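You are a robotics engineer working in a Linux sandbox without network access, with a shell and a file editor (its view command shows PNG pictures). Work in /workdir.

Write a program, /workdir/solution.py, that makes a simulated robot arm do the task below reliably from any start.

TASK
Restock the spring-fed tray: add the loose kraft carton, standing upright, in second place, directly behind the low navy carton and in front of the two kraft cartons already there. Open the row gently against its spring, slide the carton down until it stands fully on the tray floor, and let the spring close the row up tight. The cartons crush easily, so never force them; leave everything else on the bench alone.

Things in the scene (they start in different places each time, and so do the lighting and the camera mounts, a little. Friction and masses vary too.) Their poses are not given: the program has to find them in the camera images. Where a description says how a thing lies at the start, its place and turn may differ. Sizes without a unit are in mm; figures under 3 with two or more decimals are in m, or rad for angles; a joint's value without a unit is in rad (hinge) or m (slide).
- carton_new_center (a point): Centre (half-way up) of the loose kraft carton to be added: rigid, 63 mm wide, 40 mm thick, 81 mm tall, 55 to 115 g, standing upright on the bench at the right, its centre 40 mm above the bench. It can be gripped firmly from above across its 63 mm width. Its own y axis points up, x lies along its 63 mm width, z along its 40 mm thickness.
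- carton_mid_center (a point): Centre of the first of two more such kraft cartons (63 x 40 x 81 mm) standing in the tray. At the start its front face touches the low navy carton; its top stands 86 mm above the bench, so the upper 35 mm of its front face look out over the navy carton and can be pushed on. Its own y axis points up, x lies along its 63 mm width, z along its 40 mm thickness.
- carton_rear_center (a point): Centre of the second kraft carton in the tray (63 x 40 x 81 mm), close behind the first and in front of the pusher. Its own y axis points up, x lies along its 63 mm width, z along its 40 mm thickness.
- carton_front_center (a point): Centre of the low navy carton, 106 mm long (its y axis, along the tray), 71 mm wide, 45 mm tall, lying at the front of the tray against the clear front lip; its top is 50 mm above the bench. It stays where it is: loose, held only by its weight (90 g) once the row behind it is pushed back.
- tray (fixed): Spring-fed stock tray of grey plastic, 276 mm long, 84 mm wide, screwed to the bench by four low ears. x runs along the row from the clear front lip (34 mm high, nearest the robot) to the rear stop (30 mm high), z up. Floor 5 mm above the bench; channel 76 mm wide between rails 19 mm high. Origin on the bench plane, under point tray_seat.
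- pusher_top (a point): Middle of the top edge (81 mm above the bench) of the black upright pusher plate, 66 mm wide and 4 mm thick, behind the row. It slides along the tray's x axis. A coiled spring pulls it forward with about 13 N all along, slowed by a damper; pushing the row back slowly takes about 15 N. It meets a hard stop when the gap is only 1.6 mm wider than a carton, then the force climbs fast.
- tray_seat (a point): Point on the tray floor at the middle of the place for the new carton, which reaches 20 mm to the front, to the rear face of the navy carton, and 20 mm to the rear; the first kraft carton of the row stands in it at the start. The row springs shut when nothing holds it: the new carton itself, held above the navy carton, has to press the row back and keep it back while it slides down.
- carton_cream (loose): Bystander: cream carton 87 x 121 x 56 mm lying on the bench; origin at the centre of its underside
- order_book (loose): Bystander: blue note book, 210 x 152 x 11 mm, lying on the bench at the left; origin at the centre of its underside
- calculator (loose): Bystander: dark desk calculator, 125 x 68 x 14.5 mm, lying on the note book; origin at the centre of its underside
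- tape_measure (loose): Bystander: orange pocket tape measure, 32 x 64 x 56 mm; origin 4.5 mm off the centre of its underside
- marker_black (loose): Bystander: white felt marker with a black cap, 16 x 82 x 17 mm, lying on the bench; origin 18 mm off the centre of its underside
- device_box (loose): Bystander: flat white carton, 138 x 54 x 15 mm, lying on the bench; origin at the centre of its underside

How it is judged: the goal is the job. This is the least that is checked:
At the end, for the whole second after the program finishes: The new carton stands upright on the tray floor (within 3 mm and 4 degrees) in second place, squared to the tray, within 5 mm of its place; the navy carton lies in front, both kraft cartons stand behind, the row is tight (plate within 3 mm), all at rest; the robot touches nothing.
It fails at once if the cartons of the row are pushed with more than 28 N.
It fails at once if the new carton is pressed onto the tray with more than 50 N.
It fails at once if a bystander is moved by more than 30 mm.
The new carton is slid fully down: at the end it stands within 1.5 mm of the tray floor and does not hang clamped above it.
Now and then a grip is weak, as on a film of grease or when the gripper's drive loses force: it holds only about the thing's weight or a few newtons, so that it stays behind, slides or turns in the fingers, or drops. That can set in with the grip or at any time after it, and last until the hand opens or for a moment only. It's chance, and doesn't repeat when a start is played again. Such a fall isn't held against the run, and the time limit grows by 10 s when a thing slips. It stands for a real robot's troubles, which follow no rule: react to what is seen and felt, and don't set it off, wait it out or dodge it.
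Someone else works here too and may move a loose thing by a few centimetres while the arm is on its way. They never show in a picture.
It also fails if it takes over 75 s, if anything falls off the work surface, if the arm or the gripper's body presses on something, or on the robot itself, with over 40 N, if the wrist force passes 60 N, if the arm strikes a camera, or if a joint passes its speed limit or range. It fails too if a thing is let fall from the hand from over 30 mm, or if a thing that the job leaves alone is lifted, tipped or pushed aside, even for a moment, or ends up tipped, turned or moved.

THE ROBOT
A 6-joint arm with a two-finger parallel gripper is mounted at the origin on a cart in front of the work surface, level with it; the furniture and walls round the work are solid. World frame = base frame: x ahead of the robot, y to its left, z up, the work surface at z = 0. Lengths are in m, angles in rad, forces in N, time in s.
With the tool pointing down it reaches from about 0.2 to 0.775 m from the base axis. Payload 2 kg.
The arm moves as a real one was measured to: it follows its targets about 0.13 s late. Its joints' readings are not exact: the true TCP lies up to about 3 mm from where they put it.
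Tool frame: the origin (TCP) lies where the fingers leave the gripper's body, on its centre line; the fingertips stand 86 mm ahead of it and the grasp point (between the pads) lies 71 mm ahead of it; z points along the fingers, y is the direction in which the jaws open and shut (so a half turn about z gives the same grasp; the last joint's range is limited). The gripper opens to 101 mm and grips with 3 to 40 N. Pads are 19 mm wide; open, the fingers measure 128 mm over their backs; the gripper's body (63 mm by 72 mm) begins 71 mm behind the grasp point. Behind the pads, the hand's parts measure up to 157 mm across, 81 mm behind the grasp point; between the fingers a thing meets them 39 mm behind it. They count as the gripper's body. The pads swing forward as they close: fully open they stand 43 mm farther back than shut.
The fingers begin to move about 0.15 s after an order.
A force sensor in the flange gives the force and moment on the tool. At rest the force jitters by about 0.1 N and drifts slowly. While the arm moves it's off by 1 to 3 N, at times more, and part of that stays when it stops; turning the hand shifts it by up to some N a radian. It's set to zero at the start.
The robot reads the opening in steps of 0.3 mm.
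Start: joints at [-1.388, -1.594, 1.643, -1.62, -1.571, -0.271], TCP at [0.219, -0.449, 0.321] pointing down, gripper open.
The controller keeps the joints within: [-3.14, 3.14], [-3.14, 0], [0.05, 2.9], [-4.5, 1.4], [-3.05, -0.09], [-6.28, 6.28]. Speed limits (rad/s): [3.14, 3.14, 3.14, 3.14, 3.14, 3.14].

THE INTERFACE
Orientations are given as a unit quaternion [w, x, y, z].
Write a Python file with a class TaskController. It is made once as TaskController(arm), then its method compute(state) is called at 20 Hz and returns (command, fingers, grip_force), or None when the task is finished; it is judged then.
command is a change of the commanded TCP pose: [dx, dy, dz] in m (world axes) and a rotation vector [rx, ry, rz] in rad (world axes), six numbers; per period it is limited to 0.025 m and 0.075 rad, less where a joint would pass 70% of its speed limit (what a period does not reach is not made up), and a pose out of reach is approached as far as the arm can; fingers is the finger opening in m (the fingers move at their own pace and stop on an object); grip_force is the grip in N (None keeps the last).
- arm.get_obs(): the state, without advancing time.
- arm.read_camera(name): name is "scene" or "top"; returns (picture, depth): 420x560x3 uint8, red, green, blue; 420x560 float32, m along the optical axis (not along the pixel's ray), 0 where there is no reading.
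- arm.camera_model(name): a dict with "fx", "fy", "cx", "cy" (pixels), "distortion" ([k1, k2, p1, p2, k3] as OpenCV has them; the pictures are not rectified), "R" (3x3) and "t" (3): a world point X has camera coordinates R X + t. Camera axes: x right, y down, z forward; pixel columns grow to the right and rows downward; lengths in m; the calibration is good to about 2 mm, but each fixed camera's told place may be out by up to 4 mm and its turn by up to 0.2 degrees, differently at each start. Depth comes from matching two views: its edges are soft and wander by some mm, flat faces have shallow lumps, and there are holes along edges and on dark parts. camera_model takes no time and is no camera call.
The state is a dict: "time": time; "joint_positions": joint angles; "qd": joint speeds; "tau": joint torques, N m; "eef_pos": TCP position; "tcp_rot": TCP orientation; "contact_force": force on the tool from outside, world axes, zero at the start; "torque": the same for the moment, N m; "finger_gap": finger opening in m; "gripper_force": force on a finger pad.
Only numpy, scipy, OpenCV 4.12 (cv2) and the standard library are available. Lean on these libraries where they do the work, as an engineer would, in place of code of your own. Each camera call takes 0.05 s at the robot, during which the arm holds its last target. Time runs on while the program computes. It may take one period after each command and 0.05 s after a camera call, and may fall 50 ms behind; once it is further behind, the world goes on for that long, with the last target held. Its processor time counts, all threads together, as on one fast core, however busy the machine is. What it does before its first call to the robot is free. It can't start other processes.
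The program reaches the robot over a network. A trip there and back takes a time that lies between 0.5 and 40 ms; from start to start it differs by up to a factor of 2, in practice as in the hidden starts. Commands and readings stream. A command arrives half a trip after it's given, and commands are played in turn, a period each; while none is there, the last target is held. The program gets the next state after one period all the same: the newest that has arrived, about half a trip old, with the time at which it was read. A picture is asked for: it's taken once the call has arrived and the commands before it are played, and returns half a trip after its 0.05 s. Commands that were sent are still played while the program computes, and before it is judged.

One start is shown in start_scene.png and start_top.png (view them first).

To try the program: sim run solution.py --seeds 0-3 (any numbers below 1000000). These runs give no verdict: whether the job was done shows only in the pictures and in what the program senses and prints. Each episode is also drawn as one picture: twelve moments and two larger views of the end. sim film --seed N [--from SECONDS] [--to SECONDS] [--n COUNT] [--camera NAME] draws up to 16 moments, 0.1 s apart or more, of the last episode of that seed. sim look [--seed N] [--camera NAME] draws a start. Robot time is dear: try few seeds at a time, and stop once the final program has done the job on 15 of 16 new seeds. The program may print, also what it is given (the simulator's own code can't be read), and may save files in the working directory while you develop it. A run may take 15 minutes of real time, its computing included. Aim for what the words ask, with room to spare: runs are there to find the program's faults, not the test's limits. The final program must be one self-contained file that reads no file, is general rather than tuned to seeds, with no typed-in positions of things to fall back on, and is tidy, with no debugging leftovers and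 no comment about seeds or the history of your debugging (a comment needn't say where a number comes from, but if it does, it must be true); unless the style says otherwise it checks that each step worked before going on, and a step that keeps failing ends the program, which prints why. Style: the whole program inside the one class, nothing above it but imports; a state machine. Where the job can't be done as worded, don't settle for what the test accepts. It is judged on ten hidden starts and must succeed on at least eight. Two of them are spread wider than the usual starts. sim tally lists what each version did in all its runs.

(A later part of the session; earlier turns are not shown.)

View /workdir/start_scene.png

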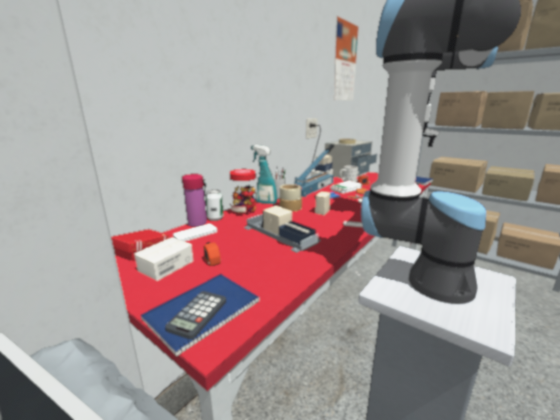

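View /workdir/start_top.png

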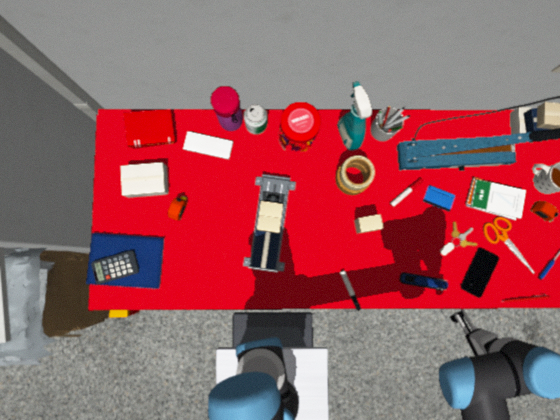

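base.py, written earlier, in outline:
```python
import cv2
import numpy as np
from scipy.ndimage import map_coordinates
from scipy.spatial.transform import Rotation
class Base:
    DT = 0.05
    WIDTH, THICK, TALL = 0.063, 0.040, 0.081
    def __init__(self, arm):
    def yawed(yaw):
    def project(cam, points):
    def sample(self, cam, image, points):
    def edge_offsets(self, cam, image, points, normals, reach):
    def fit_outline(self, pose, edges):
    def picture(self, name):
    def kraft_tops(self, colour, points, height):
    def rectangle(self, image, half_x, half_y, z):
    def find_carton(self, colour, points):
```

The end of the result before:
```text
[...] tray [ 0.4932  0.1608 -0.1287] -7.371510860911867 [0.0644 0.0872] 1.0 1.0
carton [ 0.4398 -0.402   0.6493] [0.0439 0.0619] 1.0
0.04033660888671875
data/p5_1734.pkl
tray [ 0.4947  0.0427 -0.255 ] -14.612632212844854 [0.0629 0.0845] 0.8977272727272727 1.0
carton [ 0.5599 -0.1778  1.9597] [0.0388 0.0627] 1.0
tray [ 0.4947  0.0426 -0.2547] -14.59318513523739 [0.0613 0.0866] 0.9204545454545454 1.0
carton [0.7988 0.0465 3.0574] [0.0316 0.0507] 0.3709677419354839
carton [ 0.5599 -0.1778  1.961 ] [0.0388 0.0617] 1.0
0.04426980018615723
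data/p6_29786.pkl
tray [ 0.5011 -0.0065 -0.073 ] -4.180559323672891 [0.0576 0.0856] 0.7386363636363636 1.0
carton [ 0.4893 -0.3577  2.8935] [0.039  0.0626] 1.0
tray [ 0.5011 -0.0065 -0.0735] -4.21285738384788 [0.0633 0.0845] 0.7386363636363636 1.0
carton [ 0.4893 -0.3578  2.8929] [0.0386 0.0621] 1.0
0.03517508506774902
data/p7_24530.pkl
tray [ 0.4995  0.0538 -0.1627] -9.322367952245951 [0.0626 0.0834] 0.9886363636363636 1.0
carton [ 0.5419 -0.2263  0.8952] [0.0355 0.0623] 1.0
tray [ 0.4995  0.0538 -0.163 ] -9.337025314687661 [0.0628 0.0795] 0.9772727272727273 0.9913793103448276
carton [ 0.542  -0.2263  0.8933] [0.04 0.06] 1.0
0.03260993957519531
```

```bash
cd /workdir; cat > exp1.py <<'E'
import sys; sys.path.insert(0,'/workdir')
import numpy as np, pickle
from scipy.spatial.transform import Rotation as Ro
from base import Base
np.set_printoptions(precision=4,suppress=True,linewidth=200)
class TaskController(Base):
    def __init__(s,arm):
        super().__init__(arm); s.g=None; s.log=[]; s.pics={}; s.f=.1; s.F=40; s.tag=''
    def compute(s,st):
        s.st=st
        if s.g is None:
            s.p=st['eef_pos'].copy(); s.R=Ro.from_quat(st['tcp_rot'],scalar_first=True); s.g=s.run()
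        try: p,R=next(s.g)
        except StopIteration:
            pickle.dump(dict(log=s.log,pics=s.pics,tray=s.tray,carton=s.c,cams={n:s.arm.camera_model(n) for n in s.cams}),open('/workdir/data/e1_%d.pkl'%(abs(s.top['t'][0])*1e6),'wb')); return None
        c=np.r_[p-s.p,(R*s.R.inv()).as_rotvec()]; s.p=np.array(p); s.R=R
        s.log.append(dict(st,cmd=s.p.copy(),tag=s.tag))
        return c,s.f,s.F
    def down(s,yaw,tilt=0): return Ro.from_euler('z',yaw)*Ro.from_euler('y',-tilt)*Ro.from_euler('x',np.pi)
    def wait(s,t):
        for i in range(int(t/.05)): yield s.p,s.R
    def move(s,p,R=None,v=.25):
        R=s.R if R is None else R; p0,R0=s.p.copy(),s.R; rv=(R*R0.inv()).as_rotvec(); p=np.array(p)
        n=int(max(np.linalg.norm(p-p0)/v*1.5,np.linalg.norm(rv)/1.2*1.5,.4)/.05)+1
        for i in range(1,n+1):
            u=i/n;u=u*u*(3-2*u); yield p0+(p-p0)*u,Ro.from_rotvec(rv*u)*R0
    def snap(s,n):
        yield from s.wait(.4)
        s.pics[n]=dict(st=s.st,top=s.arm.read_camera('top'),scene=s.arm.read_camera('scene'))
    def run(s):
        yield from s.snap('start')
        c,P=s.picture('top'); s.tray=T=s.find_tray(c,P); s.c=C=s.find_carton(c,P)
        yaw=(C[2]+.5+np.pi/2)%np.pi-np.pi/2-.5
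        s.f=.085
        yield from s.move([C[0],C[1]-.07,.19],s.down(yaw)); yield from s.snap('side')
        yield from s.move([C[0],C[1],.18]); yield from s.snap('hover')
        s.tag='desc'
        yield from s.move([C[0],C[1],.121],v=.08); yield from s.wait(.2); s.tag='close'; s.f=.04
        yield from s.wait(1.2); yield from s.snap('grip'); s.tag='lift'
        yield from s.move([C[0],C[1],.19],v=.1)
        s.tag='carry'
        W=lambda x,y,z: np.r_[T[:2],0]+Ro.from_euler('z',T[2]).apply([x,y,z])
        yield from s.move(W(-.055,-.11,.19),s.down(T[2])); yield from s.snap('beside')
        yield from s.move(W(-.055-.04,-.11,.185),s.down(T[2],.5)); yield from s.snap('tilt')
        yield from s.move(W(-.055,0,.19),s.down(T[2])); yield from s.snap('over')
        s.tag='lower'
        yield from s.move(W(-.055,0,.121+.056),v=.03); yield from s.snap('front')
        s.tag='push'; ax=W(1,0,0)-W(0,0,0); F0=s.st['contact_force'].copy(); x=0
        while x<.075:
            f=-(s.st['contact_force']-F0)@ax
            if f>20: break
            d=.0006 if x<.045 else .00015
            x+=d; yield s.p+ax*d,s.R
        s.tag='hold'; yield from s.snap('pushed')
        yield from s.move(s.p-ax*.0005)
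        s.tag='slide'; z=0
        while z<.06:
            f=(s.st['contact_force']-F0)[2]
            if f>22: break
            d=.0006 if .012<z<.04 else .00025
            z+=d; yield s.p-[0,0,d],s.R
        s.tag='seated'; yield from s.snap('seated'); s.f=.085; s.tag='open'
        yield from s.wait(1); yield from s.move(s.p+[0,0,.08],v=.1); yield from s.move(s.p+[0,-.2,.03]); yield from s.snap('end')
E
sim run exp1.py --seeds 0-1; ls pics data
```

```text
seed 0: ran (36.33 s)
  peaks (forces smoothed over 0.04 s; joint_speed as a share of its limit): {'wrist_N': 52.09, 'joint_speed': 0.42}
  printed:
    tray [ 0.5151  0.0183 -0.2962] -16.9730612097983 [0.0587 0.0853] 1.0 1.0
    carton [ 0.4874 -0.3887  1.0814] [0.0429 0.0602] 0.967741935483871
    carton [0.2443 0.6386 1.613 ] [0.0411 0.0533] 0.3387096774193548
seed 1: ran (35.56 s, 0.06 s of it while the program computed)
  peaks (forces smoothed over 0.04 s; joint_speed as a share of its limit): {'wrist_N': 47.18, 'joint_speed': 0.33}
  printed:
    tray [0.4883 0.0829 0.2701] 15.473945993299544 [0.0576 0.0892] 1.0 1.0
    carton [ 0.4265 -0.3676  3.0174] [0.0335 0.0639] 1.0
seed 0 drawn, picture: /workdir/pics/film_10_0.png
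seed 1 drawn, picture: /workdir/pics/film_10_1.png
2 run
data:
e1_1731.pkl
e1_6390.pkl
p0_774.pkl
p1_6390.pkl
p2_1731.pkl
p3_6728.pkl
p4_1858.pkl
p5_1734.pkl
p6_29786.pkl
p7_24530.pkl

pics:
film_10_0.png
film_10_1.png
```

View /workdir/pics/film_10_0.png

```bash
cd /workdir; cat > lg.py <<'E'
import pickle,sys,numpy as np
from scipy.spatial.transform import Rotation as Ro
np.set_printoptions(precision=2,suppress=True,linewidth=200,floatmode='fixed')
d=pickle.load(open(sys.argv[1],'rb')); T=d['tray']; R=Ro.from_euler('z',-T[2]); o=np.r_[T[:2],0]
for i,l in enumerate(d['log']):
    if l['tag'] in sys.argv[3:] and i%int(sys.argv[2])==0:
        print('%.2f'%l['time'],l['tag'],R.apply(l['cmd']-o)*1e3,R.apply(l['eef_pos']-o)*1e3,R.apply(l['contact_force']),R.apply(l['torque']),'%.1f %.1f'%(l['finger_gap']*1e3,l['gripper_force']))
E
python3 lg.py data/e1_1731.pkl 3 close lift lower push hold slide seated open
```

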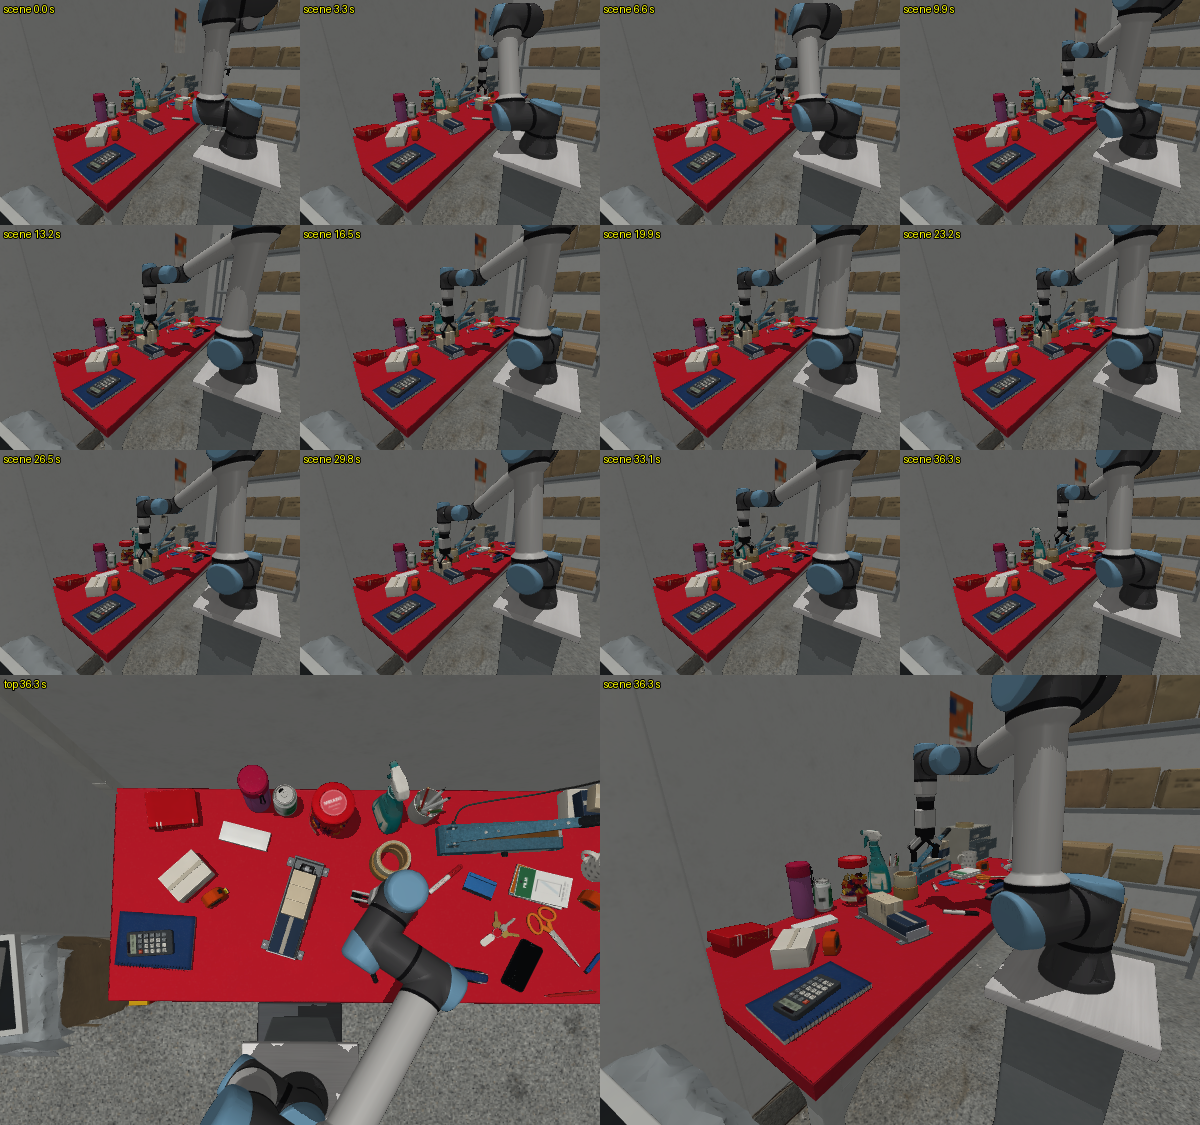

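```text
5.32 close [  92.34 -397.34  121.00] [  92.31 -397.32  121.14] [ 8.70 -3.53  0.31] [-0.12 -0.30  0.01] 85.0 0.0
5.47 close [  92.34 -397.34  121.00] [  92.33 -397.34  121.01] [ 8.72 -3.29  0.48] [-0.12 -0.30  0.01] 85.0 0.0
5.62 close [  92.34 -397.34  121.00] [  92.34 -397.34  121.00] [ 8.74 -3.41  0.28] [-0.13 -0.32  0.00] 70.5 0.0
5.77 close [  92.34 -397.34  121.00] [  92.47 -397.43  121.34] [ 8.82 -3.42  3.57] [-0.07 -0.17  0.01] 62.4 43.9
5.92 close [  92.34 -397.34  121.00] [  92.47 -397.44  121.34] [ 8.97 -3.27  3.68] [-0.08 -0.17  0.01] 62.4 43.9
6.07 close [  92.34 -397.34  121.00] [  92.47 -397.44  121.34] [ 8.85 -3.42  3.95] [-0.08 -0.17  0.01] 62.4 43.9
6.22 close [  92.34 -397.34  121.00] [  92.45 -397.43  121.32] [ 8.83 -3.81  2.70] [-0.17 -0.22  0.02] 62.4 44.1
6.37 close [  92.34 -397.34  121.00] [  92.37 -397.36  121.05] [ 9.03 -3.56  0.41] [-0.14 -0.35  0.02] 63.2 4.9
6.52 close [  92.34 -397.34  121.00] [  92.37 -397.36  121.05] [ 9.13 -3.49  0.42] [-0.14 -0.34  0.02] 63.2 4.8
6.67 close [  92.34 -397.34  121.00] [  92.37 -397.36  121.05] [ 9.09 -3.64  0.34] [-0.14 -0.34  0.02] 63.2 4.8
6.82 close [  92.34 -397.34  121.00] [  92.39 -397.37  121.08] [ 8.79 -2.39 17.08] [ 0.58  1.14 -0.00] 62.6 38.1
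7.12 lift [  92.34 -397.34  124.82] [  92.47 -397.42  121.36] [ 9.28 -3.39  1.97] [-0.13 -0.35  0.02] 62.4 43.2
7.27 lift [  92.34 -397.34  134.68] [  92.24 -397.29  123.39] [ 8.55 -2.99 -1.41] [-0.10 -0.30  0.01] 62.4 43.8
7.42 lift [  92.34 -397.34  148.16] [  92.27 -397.30  131.40] [ 8.34 -3.47 -1.45] [-0.11 -0.29  0.01] 62.4 43.8
7.57 lift [  92.34 -397.34  162.84] [  92.31 -397.32  143.72] [ 8.91 -3.01 -1.41] [-0.11 -0.30  0.01] 62.4 43.8
7.72 lift [  92.34 -397.34  176.32] [  92.35 -397.35  158.05] [ 8.96 -2.91 -1.40] [-0.11 -0.30  0.01] 62.4 43.8
7.87 lift [  92.34 -397.34  186.18] [  92.38 -397.36  171.94] [ 9.04 -3.15 -0.64] [-0.10 -0.30  0.01] 62.4 43.8
8.02 lift [  92.34 -397.34  190.00] [  92.39 -397.36  182.98] [ 8.86 -3.53 -0.69] [-0.11 -0.30  0.01] 62.4 43.8
13.42 lower [-55.00   0.00 189.28] [-55.03  -0.00 189.95] [-7.38 -4.64 -0.65] [-0.16  0.25  0.06] 62.4 43.8
13.57 lower [-55.00   0.00 186.21] [-55.01   0.00 189.51] [-7.66 -4.58 -0.51] [-0.17  0.25  0.06] 62.4 43.8
13.72 lower [-55.00   0.00 182.12] [-55.00   0.00 187.15] [-7.43 -4.28 -0.57] [-0.15  0.25  0.06] 62.4 43.8
13.87 lower [-55.00   0.00 178.53] [-55.02   0.00 183.38] [-7.83 -4.08  0.08] [-0.14  0.26  0.06] 62.4 43.8
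14.02 lower [-55.00   0.00 177.00] [-55.04  -0.00 179.63] [-7.62 -3.99 -0.20] [-0.14  0.26  0.06] 62.4 43.8
14.17 lower [-55.00   0.00 177.00] [-55.06  -0.01 177.41] [-7.65 -3.79 -0.13] [-0.14  0.26  0.05] 62.4 43.8
14.32 lower [-55.00   0.00 177.00] [-55.04  -0.00 176.99] [-7.77 -3.99 -0.04] [-0.14  0.26  0.05] 62.4 43.8
14.47 push [-54.40  -0.00 177.00] [-55.03   0.00 176.95] [-7.56 -4.18 -0.12] [-0.14  0.26  0.06] 62.4 43.8
14.77 push [-52.60  -0.00 177.00] [-54.70  -0.01 176.95] [-7.53 -3.96 -0.12] [-0.15  0.28  0.06] 62.4 43.8
14.92 push [-50.80  -0.00 177.00] [-53.18  -0.00 176.96] [-7.35 -4.42 -0.64] [-0.14  0.26  0.05] 62.4 43.8
15.07 push [-49.00  -0.00 177.00] [-51.41  -0.00 176.96] [-7.96 -4.11 -0.47] [-0.16  0.27  0.06] 62.4 43.8
15.22 push [-47.20  -0.00 177.00] [-49.61  -0.00 176.95] [-7.85 -4.29 -0.56] [-0.16  0.28  0.07] 62.4 43.8
15.37 push [-45.40  -0.00 177.00] [-47.81  -0.00 176.96] [-7.96 -4.23 -0.92] [-0.15  0.28  0.06] 62.4 43.8
15.52 push [-43.60  -0.00 177.00] [-46.01  -0.00 176.95] [-8.24 -4.68 -0.69] [-0.16  0.29  0.06] 62.4 43.8
15.67 push [-41.80  -0.00 177.00] [-44.21  -0.00 176.95] [-7.43 -4.02 -1.09] [-0.15  0.26  0.06] 62.4 43.8
15.82 push [-40.00  -0.00 177.00] [-42.62   0.01 176.88] [-12.84  -4.41   2.24] [-0.20  1.99  0.20] 62.4 44.0
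15.97 push [-38.20  -0.00 177.00] [-41.65   0.15 176.54] [-22.67  -3.96   6.87] [-0.11  5.23  0.37] 62.4 44.4
16.12 push [-36.40  -0.00 177.00] [-40.05   0.19 176.52] [-23.58  -4.28   8.09] [-0.15  5.50  0.39] 62.4 44.5
16.27 push [-34.60  -0.00 177.00] [-38.25   0.20 176.53] [-23.46  -4.75   8.38] [-0.15  5.50  0.37] 62.4 44.5
16.42 push [-32.80  -0.00 177.00] [-36.46   0.20 176.52] [-23.68  -4.87   7.99] [-0.13  5.50  0.38] 62.4 44.5
16.57 push [-31.00  -0.00 177.00] [-34.66   0.21 176.52] [-23.38  -3.96   7.91] [-0.11  5.49  0.38] 62.4 44.5
16.72 push [-29.20  -0.00 177.00] [-32.87   0.21 176.52] [-23.91  -3.82   7.80] [-0.10  5.51  0.38] 62.4 44.5
16.87 push [-27.40  -0.00 177.00] [-31.07   0.22 176.52] [-23.37  -4.12   7.72] [-0.08  5.49  0.38] 62.4 44.5
17.02 push [-25.60  -0.00 177.00] [-29.27   0.23 176.52] [-23.38  -4.29   7.85] [-0.07  5.50  0.39] 62.4 44.5
17.17 push [-23.80  -0.00 177.00] [-27.48   0.24 176.51] [-23.61  -4.24   8.03] [-0.05  5.51  0.38] 62.4 44.5
17.32 push [-22.00  -0.00 177.00] [-25.68   0.24 176.51] [-23.43  -4.32   7.55] [-0.03  5.50  0.39] 62.4 44.5
17.47 push [-20.20  -0.00 177.00] [-23.89   0.25 176.51] [-23.39  -4.84   7.50] [-0.02  5.52  0.39] 62.4 44.5
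17.62 push [-18.40  -0.00 177.00] [-22.09   0.26 176.50] [-23.73  -4.26   6.93] [-0.01  5.53  0.39] 62.4 44.5
17.77 push [-16.60  -0.00 177.00] [-20.30   0.26 176.50] [-24.18  -4.05   7.19] [0.03 5.54 0.40] 62.4 44.5
17.92 push [-14.80  -0.00 177.00] [-18.50   0.27 176.50] [-23.76  -3.58   7.38] [0.05 5.54 0.40] 62.4 44.5
18.07 push [-13.00  -0.00 177.00] [-16.70   0.27 176.49] [-23.62  -3.30   7.87] [0.07 5.52 0.40] 62.4 44.5
18.22 push [-11.20  -0.00 177.00] [-14.91   0.28 176.49] [-23.64  -4.07   7.31] [0.08 5.54 0.40] 62.4 44.5
18.37 push [ -9.85  -0.00 177.00] [-13.11   0.29 176.50] [-23.60  -4.23   7.51] [0.08 5.55 0.40] 62.4 44.5
18.52 push [ -9.40  -0.00 177.00] [-11.54   0.29 176.49] [-23.01  -3.88   7.33] [0.12 5.40 0.39] 62.4 44.5
18.67 push [ -8.95  -0.00 177.00] [-10.87   0.29 176.48] [-23.14  -3.73   6.80] [0.13 5.33 0.40] 62.4 44.5
18.82 push [ -8.50  -0.00 177.00] [-10.39   0.29 176.49] [-23.18  -3.40   6.72] [0.15 5.32 0.40] 62.4 44.5
18.97 push [ -8.05  -0.00 177.00] [ -9.94   0.30 176.48] [-23.05  -3.59   6.66] [0.14 5.31 0.39] 62.4 44.5
19.12 push [ -7.60  -0.00 177.00] [ -9.49   0.30 176.48] [-22.68  -3.54   6.90] [0.15 5.31 0.40] 62.4 44.5
19.27 push [ -7.15  -0.00 177.00] [ -9.04   0.30 176.48] [-22.91  -3.51   6.57] [0.15 5.33 0.40] 62.4 44.5
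19.42 push [ -6.70  -0.00 177.00] [ -8.59   0.30 176.48] [-22.89  -3.70   6.70] [0.15 5.33 0.40] 62.4 44.5
19.57 push [ -6.25  -0.00 177.00] [ -8.14   0.30 176.48] [-22.69  -3.54   6.82] [0.16 5.33 0.39] 62.4 44.5
19.72 push [ -5.80  -0.00 177.00] [ -7.70   0.31 176.48] [-23.00  -3.33   7.06] [0.18 5.33 0.40] 62.4 44.5
19.87 push [ -5.35  -0.00 177.00] [ -7.25   0.30 176.48] [-22.85  -3.68   6.78] [0.18 5.33 0.40] 62.4 44.5
20.02 push [ -4.90  -0.00 177.00] [ -6.80   0.31 176.48] [-22.98  -3.18   6.66] [0.19 5.34 0.40] 62.4 44.5
20.17 push [ -4.45  -0.00 177.00] [ -6.35   0.31 176.48] [-23.04  -3.19   6.91] [0.19 5.34 0.39] 62.4 44.5
20.32 push [ -4.00  -0.00 177.00] [ -5.90   0.31 176.48] [-22.85  -3.36   6.92] [0.19 5.34 0.40] 62.4 44.5
20.47 push [ -3.55  -0.00 177.00] [ -5.45   0.32 176.48] [-22.78  -3.57   6.60] [0.20 5.33 0.40] 62.4 44.5
20.62 push [ -3.10  -0.00 177.00] [ -5.00   0.32 176.48] [-22.65  -3.20   6.46] [0.19 5.32 0.40] 62.4 44.5
20.77 push [ -2.65  -0.00 177.00] [ -4.55   0.32 176.47] [-22.86  -3.19   6.72] [0.21 5.33 0.40] 62.4 44.5
20.92 push [ -2.20  -0.00 177.00] [ -4.10   0.32 176.48] [-23.26  -3.23   6.52] [0.21 5.34 0.40] 62.4 44.5
21.07 push [ -1.75  -0.00 177.00] [ -3.65   0.32 176.48] [-22.96  -3.30   6.65] [0.21 5.35 0.40] 62.4 44.5
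21.22 push [ -1.30  -0.00 177.00] [ -3.21   0.32 176.47] [-22.64  -3.30   6.90] [0.22 5.35 0.41] 62.4 44.5
21.37 push [ -0.85  -0.00 177.00] [ -2.76   0.32 176.47] [-23.19  -3.09   6.83] [0.23 5.35 0.41] 62.4 44.5
21.52 push [ -0.40  -0.00 177.00] [ -2.31   0.33 176.47] [-23.08  -3.14   6.87] [0.23 5.35 0.40] 62.4 44.5
21.67 push [  0.05  -0.00 177.00] [ -1.86   0.33 176.47] [-22.96  -2.91   6.25] [0.24 5.36 0.40] 62.4 44.5
21.82 push [  0.50  -0.00 177.00] [ -1.41   0.33 176.47] [-22.89  -2.75   6.56] [0.24 5.36 0.40] 62.4 44.5
21.97 push [  0.95  -0.00 177.00] [ -0.96   0.33 176.47] [-23.04  -2.97   6.67] [0.24 5.36 0.41] 62.4 44.5
22.12 push [  1.40  -0.00 177.00] [ -0.51   0.34 176.47] [-22.90  -3.10   6.58] [0.25 5.36 0.41] 62.4 44.5
22.27 push [  1.85  -0.00 177.00] [ -0.06   0.33 176.47] [-23.18  -2.88   6.65] [0.25 5.36 0.41] 62.4 44.5
22.42 push [  2.30  -0.00 177.00] [  0.36   0.34 176.46] [-24.47  -3.02   7.98] [0.24 5.80 0.42] 62.4 44.4
22.57 hold [  2.60  -0.00 177.00] [  0.58   0.36 176.44] [-27.57  -3.48  10.43] [0.13 6.89 0.44] 62.4 44.6
22.72 hold [  2.60  -0.00 177.00] [  0.76   0.36 176.42] [-30.06  -3.70  12.01] [0.05 7.68 0.46] 62.4 44.7
22.87 hold [  2.60  -0.00 177.00] [  0.79   0.37 176.42] [-30.07  -3.35  12.11] [0.04 7.77 0.45] 62.4 44.7
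23.17 hold [  2.54  -0.00 177.00] [  0.79   0.37 176.43] [-30.34  -3.61  11.97] [0.03 7.79 0.45] 62.4 44.7
23.32 hold [  2.31  -0.00 177.00] [  0.76   0.37 176.42] [-29.89  -3.46  11.60] [0.05 7.62 0.46] 62.4 44.7
23.47 hold [  2.12  -0.00 177.00] [  0.67   0.38 176.42] [-28.13  -3.51   9.83] [0.12 7.04 0.45] 62.4 44.8
23.62 slide [  2.10  -0.00 176.50] [  0.57   0.37 176.41] [-26.59  -3.23   8.36] [0.19 6.51 0.44] 62.4 44.7
23.77 slide [  2.10  -0.00 175.75] [  0.54   0.37 176.11] [-26.33  -3.34   8.44] [0.17 6.46 0.43] 62.4 44.6
23.92 slide [  2.10  -0.00 175.00] [  0.53   0.34 175.39] [-26.22  -3.61   8.41] [0.13 6.46 0.43] 62.4 44.6
24.07 slide [  2.10  -0.00 174.25] [  0.52   0.34 174.64] [-26.45  -3.54   8.33] [0.09 6.48 0.43] 62.4 44.6
24.22 slide [  2.10  -0.00 173.50] [  0.51   0.33 173.88] [-26.07  -3.50   8.94] [0.06 6.51 0.42] 62.4 44.6
24.37 slide [  2.10  -0.00 172.75] [  0.50   0.33 173.12] [-26.31  -3.70   8.99] [0.05 6.53 0.43] 62.4 44.6
24.52 slide [  2.10  -0.00 172.00] [  0.49   0.33 172.37] [-26.75  -3.98   9.23] [0.05 6.58 0.43] 62.4 44.6
24.67 slide [  2.10  -0.00 171.25] [  0.48   0.33 171.62] [-27.12  -3.64   9.18] [0.06 6.63 0.44] 62.4 44.5
24.82 slide [  2.10  -0.00 170.50] [  0.47   0.33 170.87] [-27.43  -3.75   9.21] [0.05 6.66 0.44] 62.4 44.5
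24.97 slide [  2.10  -0.00 169.75] [  0.45   0.33 170.11] [-27.40  -3.62   9.49] [0.05 6.70 0.44] 62.4 44.5
25.12 slide [  2.10  -0.00 169.00] [  0.45   0.33 169.36] [-27.29  -4.08   9.30] [0.05 6.73 0.44] 62.4 44.5
25.27 slide [  2.10  -0.00 168.25] [  0.44   0.34 168.60] [-27.32  -4.04   9.13] [0.06 6.76 0.44] 62.4 44.5
25.42 slide [  2.10  -0.00 167.50] [  0.43   0.34 167.85] [-27.31  -3.56   9.53] [0.07 6.78 0.45] 62.4 44.5
25.57 slide [  2.10  -0.00 166.75] [  0.41   0.35 167.09] [-27.47  -3.98   9.31] [0.07 6.82 0.45] 62.4 44.5
25.72 slide [  2.10  -0.00 166.00] [  0.41   0.35 166.34] [-28.16  -3.57   9.87] [0.08 6.85 0.46] 62.4 44.5
25.87 slide [  2.10  -0.00 165.25] [  0.39   0.36 165.59] [-28.07  -3.77  10.05] [0.08 6.89 0.45] 62.4 44.5
26.02 slide [  2.10  -0.00 163.80] [  0.39   0.36 164.84] [-28.02  -3.71  10.32] [0.10 6.92 0.47] 62.4 44.5
26.17 slide [  2.10  -0.00 162.00] [  0.37   0.36 163.64] [-28.38  -3.82  10.19] [0.09 7.00 0.47] 62.4 44.6
26.32 slide [  2.10  -0.00 160.20] [  0.35   0.37 161.90] [-28.68  -4.02   9.87] [0.11 7.07 0.47] 62.4 44.6
26.47 slide [  2.10  -0.00 158.40] [  0.33   0.38 160.10] [-28.66  -3.88  10.27] [0.11 7.12 0.49] 62.4 44.6
26.62 slide [  2.10  -0.00 156.60] [  0.30   0.39 158.29] [-29.46  -3.87  10.07] [0.12 7.20 0.49] 62.4 44.6
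26.77 slide [  2.10  -0.00 154.80] [  0.29   0.40 156.49] [-29.30  -3.94  10.20] [0.14 7.26 0.51] 62.4 44.6
26.92 slide [  2.10  -0.00 153.00] [  0.27   0.40 154.68] [-29.87  -3.71  10.47] [0.14 7.33 0.51] 62.4 44.6
27.07 slide [  2.10  -0.00 151.20] [  0.24   0.41 152.88] [-29.90  -3.49  10.50] [0.17 7.39 0.52] 62.4 44.7
27.22 slide [  2.10  -0.00 149.40] [  0.22   0.42 151.06] [-30.50  -3.25  10.77] [0.19 7.45 0.53] 62.4 44.7
27.37 slide [  2.10  -0.00 147.60] [  0.20   0.43 149.26] [-30.43  -3.46  10.74] [0.20 7.51 0.53] 62.4 44.7
27.52 slide [  2.10  -0.00 145.80] [  0.18   0.43 147.45] [-30.88  -2.88  11.55] [0.21 7.56 0.55] 62.4 44.7
27.67 slide [  2.10  -0.00 144.00] [  0.17   0.44 145.65] [-31.61  -3.33  11.28] [0.21 7.62 0.55] 62.4 44.7
27.82 slide [  2.10  -0.00 142.20] [  0.15   0.45 143.84] [-31.58  -3.38  11.46] [0.21 7.68 0.57] 62.4 44.7
27.97 slide [  2.10  -0.00 140.40] [  0.13   0.45 142.03] [-32.16  -3.73  11.42] [0.21 7.73 0.58] 62.4 44.7
28.12 slide [  2.10  -0.00 138.60] [  0.12   0.46 140.22] [-32.30  -3.30  11.88] [0.23 7.76 0.58] 62.4 44.7
28.27 slide [  2.10  -0.00 136.80] [  0.11   0.46 138.42] [-32.46  -3.25  11.36] [0.22 7.80 0.59] 62.4 44.7
28.42 slide [  2.10  -0.00 136.05] [  0.09   0.46 136.64] [-32.47  -3.19  12.10] [0.22 7.78 0.60] 62.4 44.7
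28.57 slide [  2.10  -0.00 135.30] [  0.08   0.46 135.55] [-32.00  -3.49  11.79] [0.20 7.82 0.59] 62.4 44.7
28.72 slide [  2.10  -0.00 134.55] [  0.07   0.46 134.77] [-32.09  -2.96  11.96] [0.21 7.84 0.60] 62.4 44.8
28.87 slide [  2.10  -0.00 133.80] [  0.06   0.46 134.00] [-32.60  -2.84  12.02] [0.21 7.87 0.60] 62.4 44.8
29.02 slide [  2.10  -0.00 133.05] [  0.06   0.46 133.25] [-32.40  -3.06  12.32] [0.20 7.88 0.61] 62.4 44.8
29.17 slide [  2.10  -0.00 132.30] [  0.05   0.46 132.50] [-32.55  -3.67  11.92] [0.19 7.91 0.60] 62.4 44.8
29.32 slide [  2.10  -0.00 131.55] [  0.05   0.45 131.74] [-32.71  -3.44  12.14] [0.17 7.91 0.61] 62.4 44.8
29.47 slide [  2.10  -0.00 130.80] [  0.04   0.46 131.00] [-32.78  -3.28  12.18] [0.17 7.91 0.62] 62.4 44.8
29.62 slide [  2.10  -0.00 130.05] [  0.03   0.46 130.24] [-33.31  -3.39  11.74] [0.17 7.95 0.61] 62.4 44.8
29.77 slide [  2.10  -0.00 129.30] [  0.03   0.46 129.49] [-32.92  -3.24  11.80] [0.17 7.96 0.62] 62.4 44.8
29.92 slide [  2.10  -0.00 128.55] [  0.02   0.46 128.73] [-33.27  -3.04  12.04] [0.17 7.98 0.61] 62.4 44.8
30.07 slide [  2.10  -0.00 127.80] [  0.02   0.46 127.98] [-32.98  -3.54  12.13] [0.15 7.99 0.62] 62.4 44.8
30.22 slide [  2.10  -0.00 127.05] [  0.01   0.45 127.23] [-33.09  -3.57  12.48] [0.14 8.00 0.63] 62.4 44.8
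30.37 slide [  2.10  -0.00 126.30] [  0.02   0.45 126.64] [-37.63  -3.94  21.59] [-0.04  9.38  0.61] 62.4 45.4
30.52 seated [  2.10  -0.00 126.30] [  0.02   0.47 126.52] [-44.08  -5.10  34.27] [-0.37 11.51  0.61] 62.4 46.5
30.67 seated [  2.10  -0.00 126.30] [  0.02   0.48 126.50] [-45.23  -5.29  35.97] [-0.44 11.82  0.59] 62.4 46.6
30.82 open [  2.10  -0.00 126.30] [  0.02   0.48 126.51] [-45.43  -5.43  35.96] [-0.45 11.86  0.58] 62.4 46.6
31.12 open [  2.10  -0.00 126.30] [  0.01   0.48 126.51] [-45.29  -5.41  35.77] [-0.46 11.86  0.60] 62.4 46.6
31.27 open [  2.10  -0.00 126.30] [  2.07   0.07 126.45] [-7.41 -3.98  0.01] [-0.15  0.27  0.06] 76.9 0.0
31.42 open [  2.10  -0.00 126.30] [  2.09   0.00 126.31] [-7.25 -3.88 -0.12] [-0.14  0.26  0.06] 85.0 0.0
31.57 open [  2.10  -0.00 126.30] [  2.09  -0.00 126.30] [-7.36 -4.03  0.12] [-0.14  0.26  0.06] 85.0 0.0
31.72 open [  2.10  -0.00 126.30] [  2.09  -0.00 126.30] [-7.34 -3.81 -0.19] [-0.14  0.26  0.05] 85.0 0.0
31.87 open [  2.10  -0.00 126.30] [  2.09   0.00 126.30] [-7.39 -3.92 -0.19] [-0.14  0.26  0.07] 85.0 0.0
32.02 open [  2.10  -0.00 127.75] [  2.09  -0.00 126.30] [-7.44 -3.99  0.00] [-0.14  0.26  0.06] 85.0 0.0
32.17 open [  2.10  -0.00 134.62] [  2.04  -0.01 127.18] [-7.66 -3.97 -0.04] [-0.16  0.27  0.06] 85.0 0.0
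32.32 open [  2.10  -0.00 145.63] [  2.04  -0.01 132.37] [-7.30 -4.09 -1.01] [-0.14  0.26  0.06] 85.0 0.0
32.47 open [  2.10  -0.00 159.13] [  2.08  -0.00 142.07] [-7.96 -4.17 -0.29] [-0.15  0.27  0.06] 85.0 0.0
32.62 open [  2.10  -0.00 173.47] [  2.12   0.00 154.77] [-7.39 -4.51 -0.17] [-0.15  0.26  0.05] 85.0 0.0
32.77 open [  2.10  -0.00 186.97] [  2.15   0.01 168.84] [-7.08 -3.96 -0.12] [-0.15  0.26  0.06] 85.0 0.0
32.92 open [  2.10  -0.00 197.98] [  2.17   0.01 182.62] [-7.35 -4.18 -0.37] [-0.14  0.27  0.06] 85.0 0.0
33.07 open [  2.10  -0.00 204.85] [  2.17   0.01 194.45] [-7.39 -3.97 -0.03] [-0.14  0.25  0.06] 85.0 0.0
33.22 open [  2.37  -0.89 206.44] [  2.17   0.01 202.66] [-6.91 -3.69  0.01] [-0.15  0.25  0.06] 85.0 0.0
33.37 open [  6.11 -13.12 208.36] [  2.33  -0.65 205.97] [-7.24 -3.60 -0.10] [-0.07  0.27  0.06] 85.0 0.0
33.52 open [ 13.27 -36.59 212.04] [  4.91  -9.17 207.71] [-8.10 -3.14 -0.26] [-0.04  0.30  0.06] 85.0 0.0
33.67 open [ 22.65 -67.33 216.86] [ 11.07 -29.05 210.87] [-7.19 -3.43  0.56] [-0.06  0.28  0.06] 85.0 0.0
33.82 open [  33.04 -101.38  222.20] [ 19.84 -57.39 215.33] [-6.23 -3.18  0.55] [-0.08  0.27  0.05] 85.0 0.0
33.97 open [  43.23 -134.76  227.44] [ 29.97 -90.32 220.50] [-7.74 -3.69  0.06] [-0.12  0.25  0.06] 85.0 0.0
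34.12 open [  52.01 -163.52  231.95] [  40.23 -123.88  225.73] [-7.44 -3.82  0.18] [-0.16  0.25  0.06] 85.0 0.0
34.27 open [  58.16 -183.69  235.11] [  49.39 -154.14  230.50] [-7.18 -4.19 -0.23] [-0.17  0.24  0.05] 85.0 0.0
34.42 open [  60.48 -191.29  236.30] [  56.29 -177.13  234.07] [-7.74 -4.79  0.32] [-0.22  0.23  0.05] 85.0 0.0
34.57 open [  60.48 -191.29  236.30] [  59.78 -188.91  235.88] [-7.79 -4.27  0.42] [-0.21  0.23  0.06] 85.0 0.0
34.72 open [  60.48 -191.29  236.30] [  60.42 -191.09  236.24] [-7.60 -3.47  0.47] [-0.12  0.26  0.06] 85.0 0.0
```

```bash
cd /workdir; cat > lg.py <<'E'
import pickle,sys,numpy as np
from scipy.spatial.transform import Rotation as Ro
np.set_printoptions(precision=2,suppress=True,linewidth=200,floatmode='fixed')
d=pickle.load(open(sys.argv[1],'rb')); T=d['tray']; R=Ro.from_euler('z',-T[2]); o=np.r_[T[:2],0]
for i,l in enumerate(d['log']):
    if l['tag'].lower() in sys.argv[3:] and i%int(sys.argv[2])==0:
        r=np.degrees((R*Ro.from_quat(l['tcp_rot'],scalar_first=True)*Ro.from_euler('x',np.pi)).as_rotvec())
        print('%.2f'%l['time'],l['tag'][:5],R.apply(l['cmd']-o)*1e3,R.apply(l['eef_pos']-o)*1e3,r,R.apply(l['contact_force']),R.apply(l['torque']),'%.1f %.1f'%(l['finger_gap']*1e3,l['gripper_force']))
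E
python3 lg.py data/e1_6390.pkl 3 close;python3 lg.py data/e1_6390.pkl 10 push hold slide seated;  python3 lg.py data/e1_1731.pkl 30 push hold slide seated
cat > v4.py <<'E'
import pickle,numpy as np,cv2
from base import Base
rows=[]
for f in ('data/e1_1731.pkl','data/e1_6390.pkl'):
  d=pickle.load(open(f,'rb'))
  for cam,hw in (('top',45),('scene',45)):
    m=d['cams'][cam]; r=[]
    for n in ('side','hover','grip','beside','tilt','front','pushed'):
        p=d['pics'][n]; X=p['st']['eef_pos']-[0,0,.07]
        if n in('side','hover','grip'): X=np.r_[d['carton'][:2],.08]
        u,v=Base.project(m,X).astype(int)
        r.append(cv2.resize(p[cam][0][v-hw:v+hw,u-hw+10:u+hw-10,::-1],None,fx=4,fy=4,interpolation=cv2.INTER_CUBIC))
    rows.append(np.hstack(r))
cv2.imwrite('a.png',np.vstack(rows))
E
python3 v4.py
```

View /workdir/a.png

```text
4.94 close [-179.70 -417.64  121.00] [-179.71 -417.62  121.13] [  0.01   0.01 -22.59] [4.98 5.24 0.65] [ 0.02 -0.03  0.12] 85.0 0.0
5.09 close [-179.70 -417.64  121.00] [-179.70 -417.64  121.01] [  0.00   0.00 -22.59] [4.45 5.10 0.80] [ 0.01 -0.02  0.11] 85.0 0.0
5.24 close [-179.70 -417.64  121.00] [-179.71 -417.70  121.03] [ -0.01   0.00 -22.59] [3.41 4.53 0.95] [-0.23  0.19  0.11] 69.3 0.3
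5.39 close [-179.70 -417.64  121.00] [-179.65 -417.85  121.41] [ -0.05  -0.03 -22.59] [3.89 6.03 5.90] [0.28 0.14 0.13] 62.4 43.1
5.54 close [-179.70 -417.64  121.00] [-179.64 -417.85  121.41] [ -0.05  -0.03 -22.59] [4.18 6.03 6.14] [0.28 0.13 0.13] 62.4 43.1
5.69 close [-179.70 -417.64  121.00] [-179.64 -417.85  121.41] [ -0.05  -0.03 -22.59] [3.85 5.76 6.01] [0.29 0.13 0.13] 62.4 43.1
5.84 close [-179.70 -417.64  121.00] [-179.64 -417.85  121.41] [ -0.05  -0.03 -22.59] [4.14 5.64 5.98] [0.28 0.14 0.13] 62.4 43.1
5.99 close [-179.70 -417.64  121.00] [-179.64 -417.85  121.40] [ -0.05  -0.03 -22.59] [3.63 6.03 5.87] [0.29 0.14 0.14] 62.4 43.1
6.14 close [-179.70 -417.64  121.00] [-179.64 -417.85  121.40] [ -0.05  -0.03 -22.59] [3.73 5.94 6.00] [0.28 0.14 0.12] 62.4 43.1
6.29 close [-179.70 -417.64  121.00] [-179.65 -417.85  121.41] [ -0.05  -0.03 -22.59] [3.98 6.08 5.96] [0.28 0.13 0.14] 62.4 43.1
6.44 close [-179.70 -417.64  121.00] [-179.65 -417.85  121.41] [ -0.05  -0.03 -22.59] [3.97 5.95 5.88] [0.28 0.14 0.13] 62.4 43.1
14.10 push [-52.00   0.00 177.00] [-54.19   0.02 176.94] [0.00 0.01 0.00] [ 4.29  8.41 -0.31] [ 0.04 -0.01  0.15] 62.4 43.9
14.60 push [-46.00   0.00 177.00] [-48.32   0.02 176.94] [0.00 0.01 0.00] [ 4.33  8.28 -1.08] [ 0.05 -0.01  0.16] 62.4 43.9
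15.10 push [-40.00   0.00 177.00] [-42.35   0.02 176.92] [0.00 0.02 0.00] [1.46 7.40 0.87] [0.08 0.80 0.20] 62.4 44.0
15.60 push [-34.00   0.00 177.00] [-37.44   0.06 176.64] [-0.00  0.22  0.01] [-12.87   8.57   9.50] [0.36 5.48 0.29] 62.4 44.8
16.10 push [-28.00   0.00 177.00] [-31.46   0.06 176.62] [-0.00  0.22  0.00] [-12.94   8.58   9.80] [0.35 5.49 0.28] 62.4 44.8
16.60 push [-22.00   0.00 177.00] [-25.47   0.06 176.62] [-0.00  0.22  0.01] [-12.81   9.00   9.35] [0.36 5.50 0.29] 62.4 44.8
17.10 push [-16.00   0.00 177.00] [-19.48   0.06 176.61] [-0.00  0.23  0.01] [-12.84   9.11   9.24] [0.34 5.53 0.29] 62.4 44.8
17.60 push [-10.00   0.00 177.00] [-13.49   0.06 176.60] [-0.00  0.23  0.00] [-12.63   8.87   9.24] [0.35 5.54 0.30] 62.4 44.8
18.10 push [ -8.50   0.00 177.00] [-10.25   0.07 176.59] [0.00 0.23 0.01] [-11.80   9.00   8.39] [0.32 5.32 0.29] 62.4 44.7
18.60 push [ -7.00   0.00 177.00] [ -8.76   0.07 176.58] [0.00 0.23 0.01] [-12.35   8.91   8.33] [0.32 5.31 0.29] 62.4 44.7
19.10 push [ -5.50   0.00 177.00] [ -7.26   0.07 176.59] [0.00 0.23 0.01] [-12.00   8.64   8.21] [0.32 5.32 0.28] 62.4 44.7
19.60 push [ -4.00   0.00 177.00] [ -5.77   0.07 176.58] [0.00 0.23 0.00] [-12.04   8.36   8.34] [0.32 5.33 0.27] 62.4 44.7
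20.10 push [ -2.50  -0.00 177.00] [ -4.26   0.07 176.58] [0.00 0.23 0.00] [-12.33   8.53   7.67] [0.32 5.34 0.28] 62.4 44.7
20.60 push [ -1.00  -0.00 177.00] [ -2.77   0.07 176.57] [0.00 0.23 0.00] [-12.32   8.73   7.97] [0.32 5.33 0.28] 62.4 44.7
21.10 push [  0.50  -0.00 177.00] [ -1.27   0.07 176.57] [0.00 0.23 0.00] [-12.28   8.29   8.14] [0.31 5.35 0.28] 62.4 44.7
21.60 push [  2.00  -0.00 177.00] [  0.22   0.07 176.57] [0.00 0.23 0.01] [-12.26   8.56   8.10] [0.31 5.35 0.28] 62.4 44.7
22.10 hold [  2.60  -0.00 177.00] [  1.02   0.08 176.61] [-0.01  0.29  0.01] [-18.84   9.30  14.25] [0.52 7.52 0.30] 62.4 45.0
22.73 hold [  2.12  -0.00 177.00] [  0.90   0.03 176.60] [-0.01  0.27  0.00] [-16.47   8.62  11.58] [0.33 6.71 0.28] 62.4 45.0
23.23 slide [  2.10  -0.00 174.75] [  0.76   0.02 175.30] [-0.01  0.25  0.00] [-14.39   8.59  10.97] [0.23 6.18 0.29] 62.4 44.9
23.73 slide [  2.10  -0.00 172.25] [  0.73   0.02 172.80] [-0.01  0.26  0.00] [-14.91   8.68  11.03] [0.22 6.33 0.29] 62.4 44.8
24.23 slide [  2.10  -0.00 169.75] [  0.70   0.01 170.29] [-0.01  0.26  0.00] [-15.68   8.62  11.65] [0.22 6.48 0.29] 62.4 44.8
24.73 slide [  2.10  -0.00 167.25] [  0.66   0.01 167.79] [-0.01  0.27  0.00] [-15.81   8.82  11.97] [0.22 6.62 0.29] 62.4 44.8
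25.23 slide [  2.10  -0.00 164.40] [  0.62   0.01 165.27] [-0.01  0.27  0.00] [-16.56   8.73  12.39] [0.22 6.75 0.30] 62.4 44.8
25.73 slide [  2.10  -0.00 158.40] [  0.57   0.01 160.23] [-0.01  0.28  0.00] [-17.33   8.35  12.91] [0.23 7.02 0.31] 62.4 44.9
26.23 slide [  2.10  -0.00 152.40] [  0.50   0.02 154.21] [-0.01  0.30  0.00] [-18.72   8.33  13.18] [0.23 7.29 0.33] 62.4 45.0
26.73 slide [  2.10  -0.00 146.40] [  0.44   0.02 148.18] [-0.01  0.31  0.00] [-20.21   8.40  14.13] [0.23 7.48 0.34] 62.4 45.0
27.23 slide [  2.10  -0.00 140.40] [  0.40   0.02 142.16] [-0.01  0.31  0.00] [-20.60   8.23  14.14] [0.24 7.64 0.36] 62.4 45.0
27.73 slide [  2.10  -0.00 135.80] [  0.35   0.02 136.35] [-0.01  0.32  0.00] [-21.30   8.51  14.33] [0.20 7.70 0.39] 62.4 45.1
28.23 slide [  2.10  -0.00 133.30] [  0.34   0.02 133.69] [-0.01  0.32  0.01] [-21.12   8.39  14.35] [0.20 7.81 0.39] 62.4 45.1
28.73 slide [  2.10  -0.00 130.80] [  0.32   0.02 131.20] [-0.01  0.33  0.01] [-21.82   8.42  14.50] [0.18 7.87 0.39] 62.4 45.2
29.23 slide [  2.10  -0.00 128.30] [  0.31   0.01 128.68] [-0.01  0.33  0.00] [-21.56   8.29  14.57] [0.16 7.88 0.40] 62.4 45.2
29.73 seate [  2.10  -0.00 126.55] [  0.30   0.02 126.65] [-0.03  0.31  0.01] [-29.53  10.78  30.13] [ 0.87 10.25  0.38] 62.4 46.3
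14.77 push [-52.60  -0.00 177.00] [-54.70  -0.01 176.95] [-0.00  0.01 -0.00] [-7.53 -3.96 -0.12] [-0.15  0.28  0.06] 62.4 43.8
16.27 push [-34.60  -0.00 177.00] [-38.25   0.20 176.53] [0.00 0.22 0.04] [-23.46  -4.75   8.38] [-0.15  5.50  0.37] 62.4 44.5
17.77 push [-16.60  -0.00 177.00] [-20.30   0.26 176.50] [0.01 0.23 0.04] [-24.18  -4.05   7.19] [0.03 5.54 0.40] 62.4 44.5
19.27 push [ -7.15  -0.00 177.00] [ -9.04   0.30 176.48] [0.01 0.23 0.04] [-22.91  -3.51   6.57] [0.15 5.33 0.40] 62.4 44.5
20.77 push [ -2.65  -0.00 177.00] [ -4.55   0.32 176.47] [0.02 0.23 0.05] [-22.86  -3.19   6.72] [0.21 5.33 0.40] 62.4 44.5
22.27 push [  1.85  -0.00 177.00] [ -0.06   0.33 176.47] [0.02 0.23 0.05] [-23.18  -2.88   6.65] [0.25 5.36 0.41] 62.4 44.5
23.92 slide [  2.10  -0.00 175.00] [  0.53   0.34 175.39] [0.01 0.28 0.05] [-26.22  -3.61   8.41] [0.13 6.46 0.43] 62.4 44.6
25.42 slide [  2.10  -0.00 167.50] [  0.43   0.34 167.85] [0.01 0.29 0.06] [-27.31  -3.56   9.53] [0.07 6.78 0.45] 62.4 44.5
26.92 slide [  2.10  -0.00 153.00] [  0.27   0.40 154.68] [0.02 0.32 0.06] [-29.87  -3.71  10.47] [0.14 7.33 0.51] 62.4 44.6
28.42 slide [  2.10  -0.00 136.05] [  0.09   0.46 136.64] [0.02 0.35 0.07] [-32.47  -3.19  12.10] [0.22 7.78 0.60] 62.4 44.7
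29.92 slide [  2.10  -0.00 128.55] [  0.02   0.46 128.73] [0.01 0.35 0.08] [-33.27  -3.04  12.04] [0.17 7.98 0.61] 62.4 44.8
```

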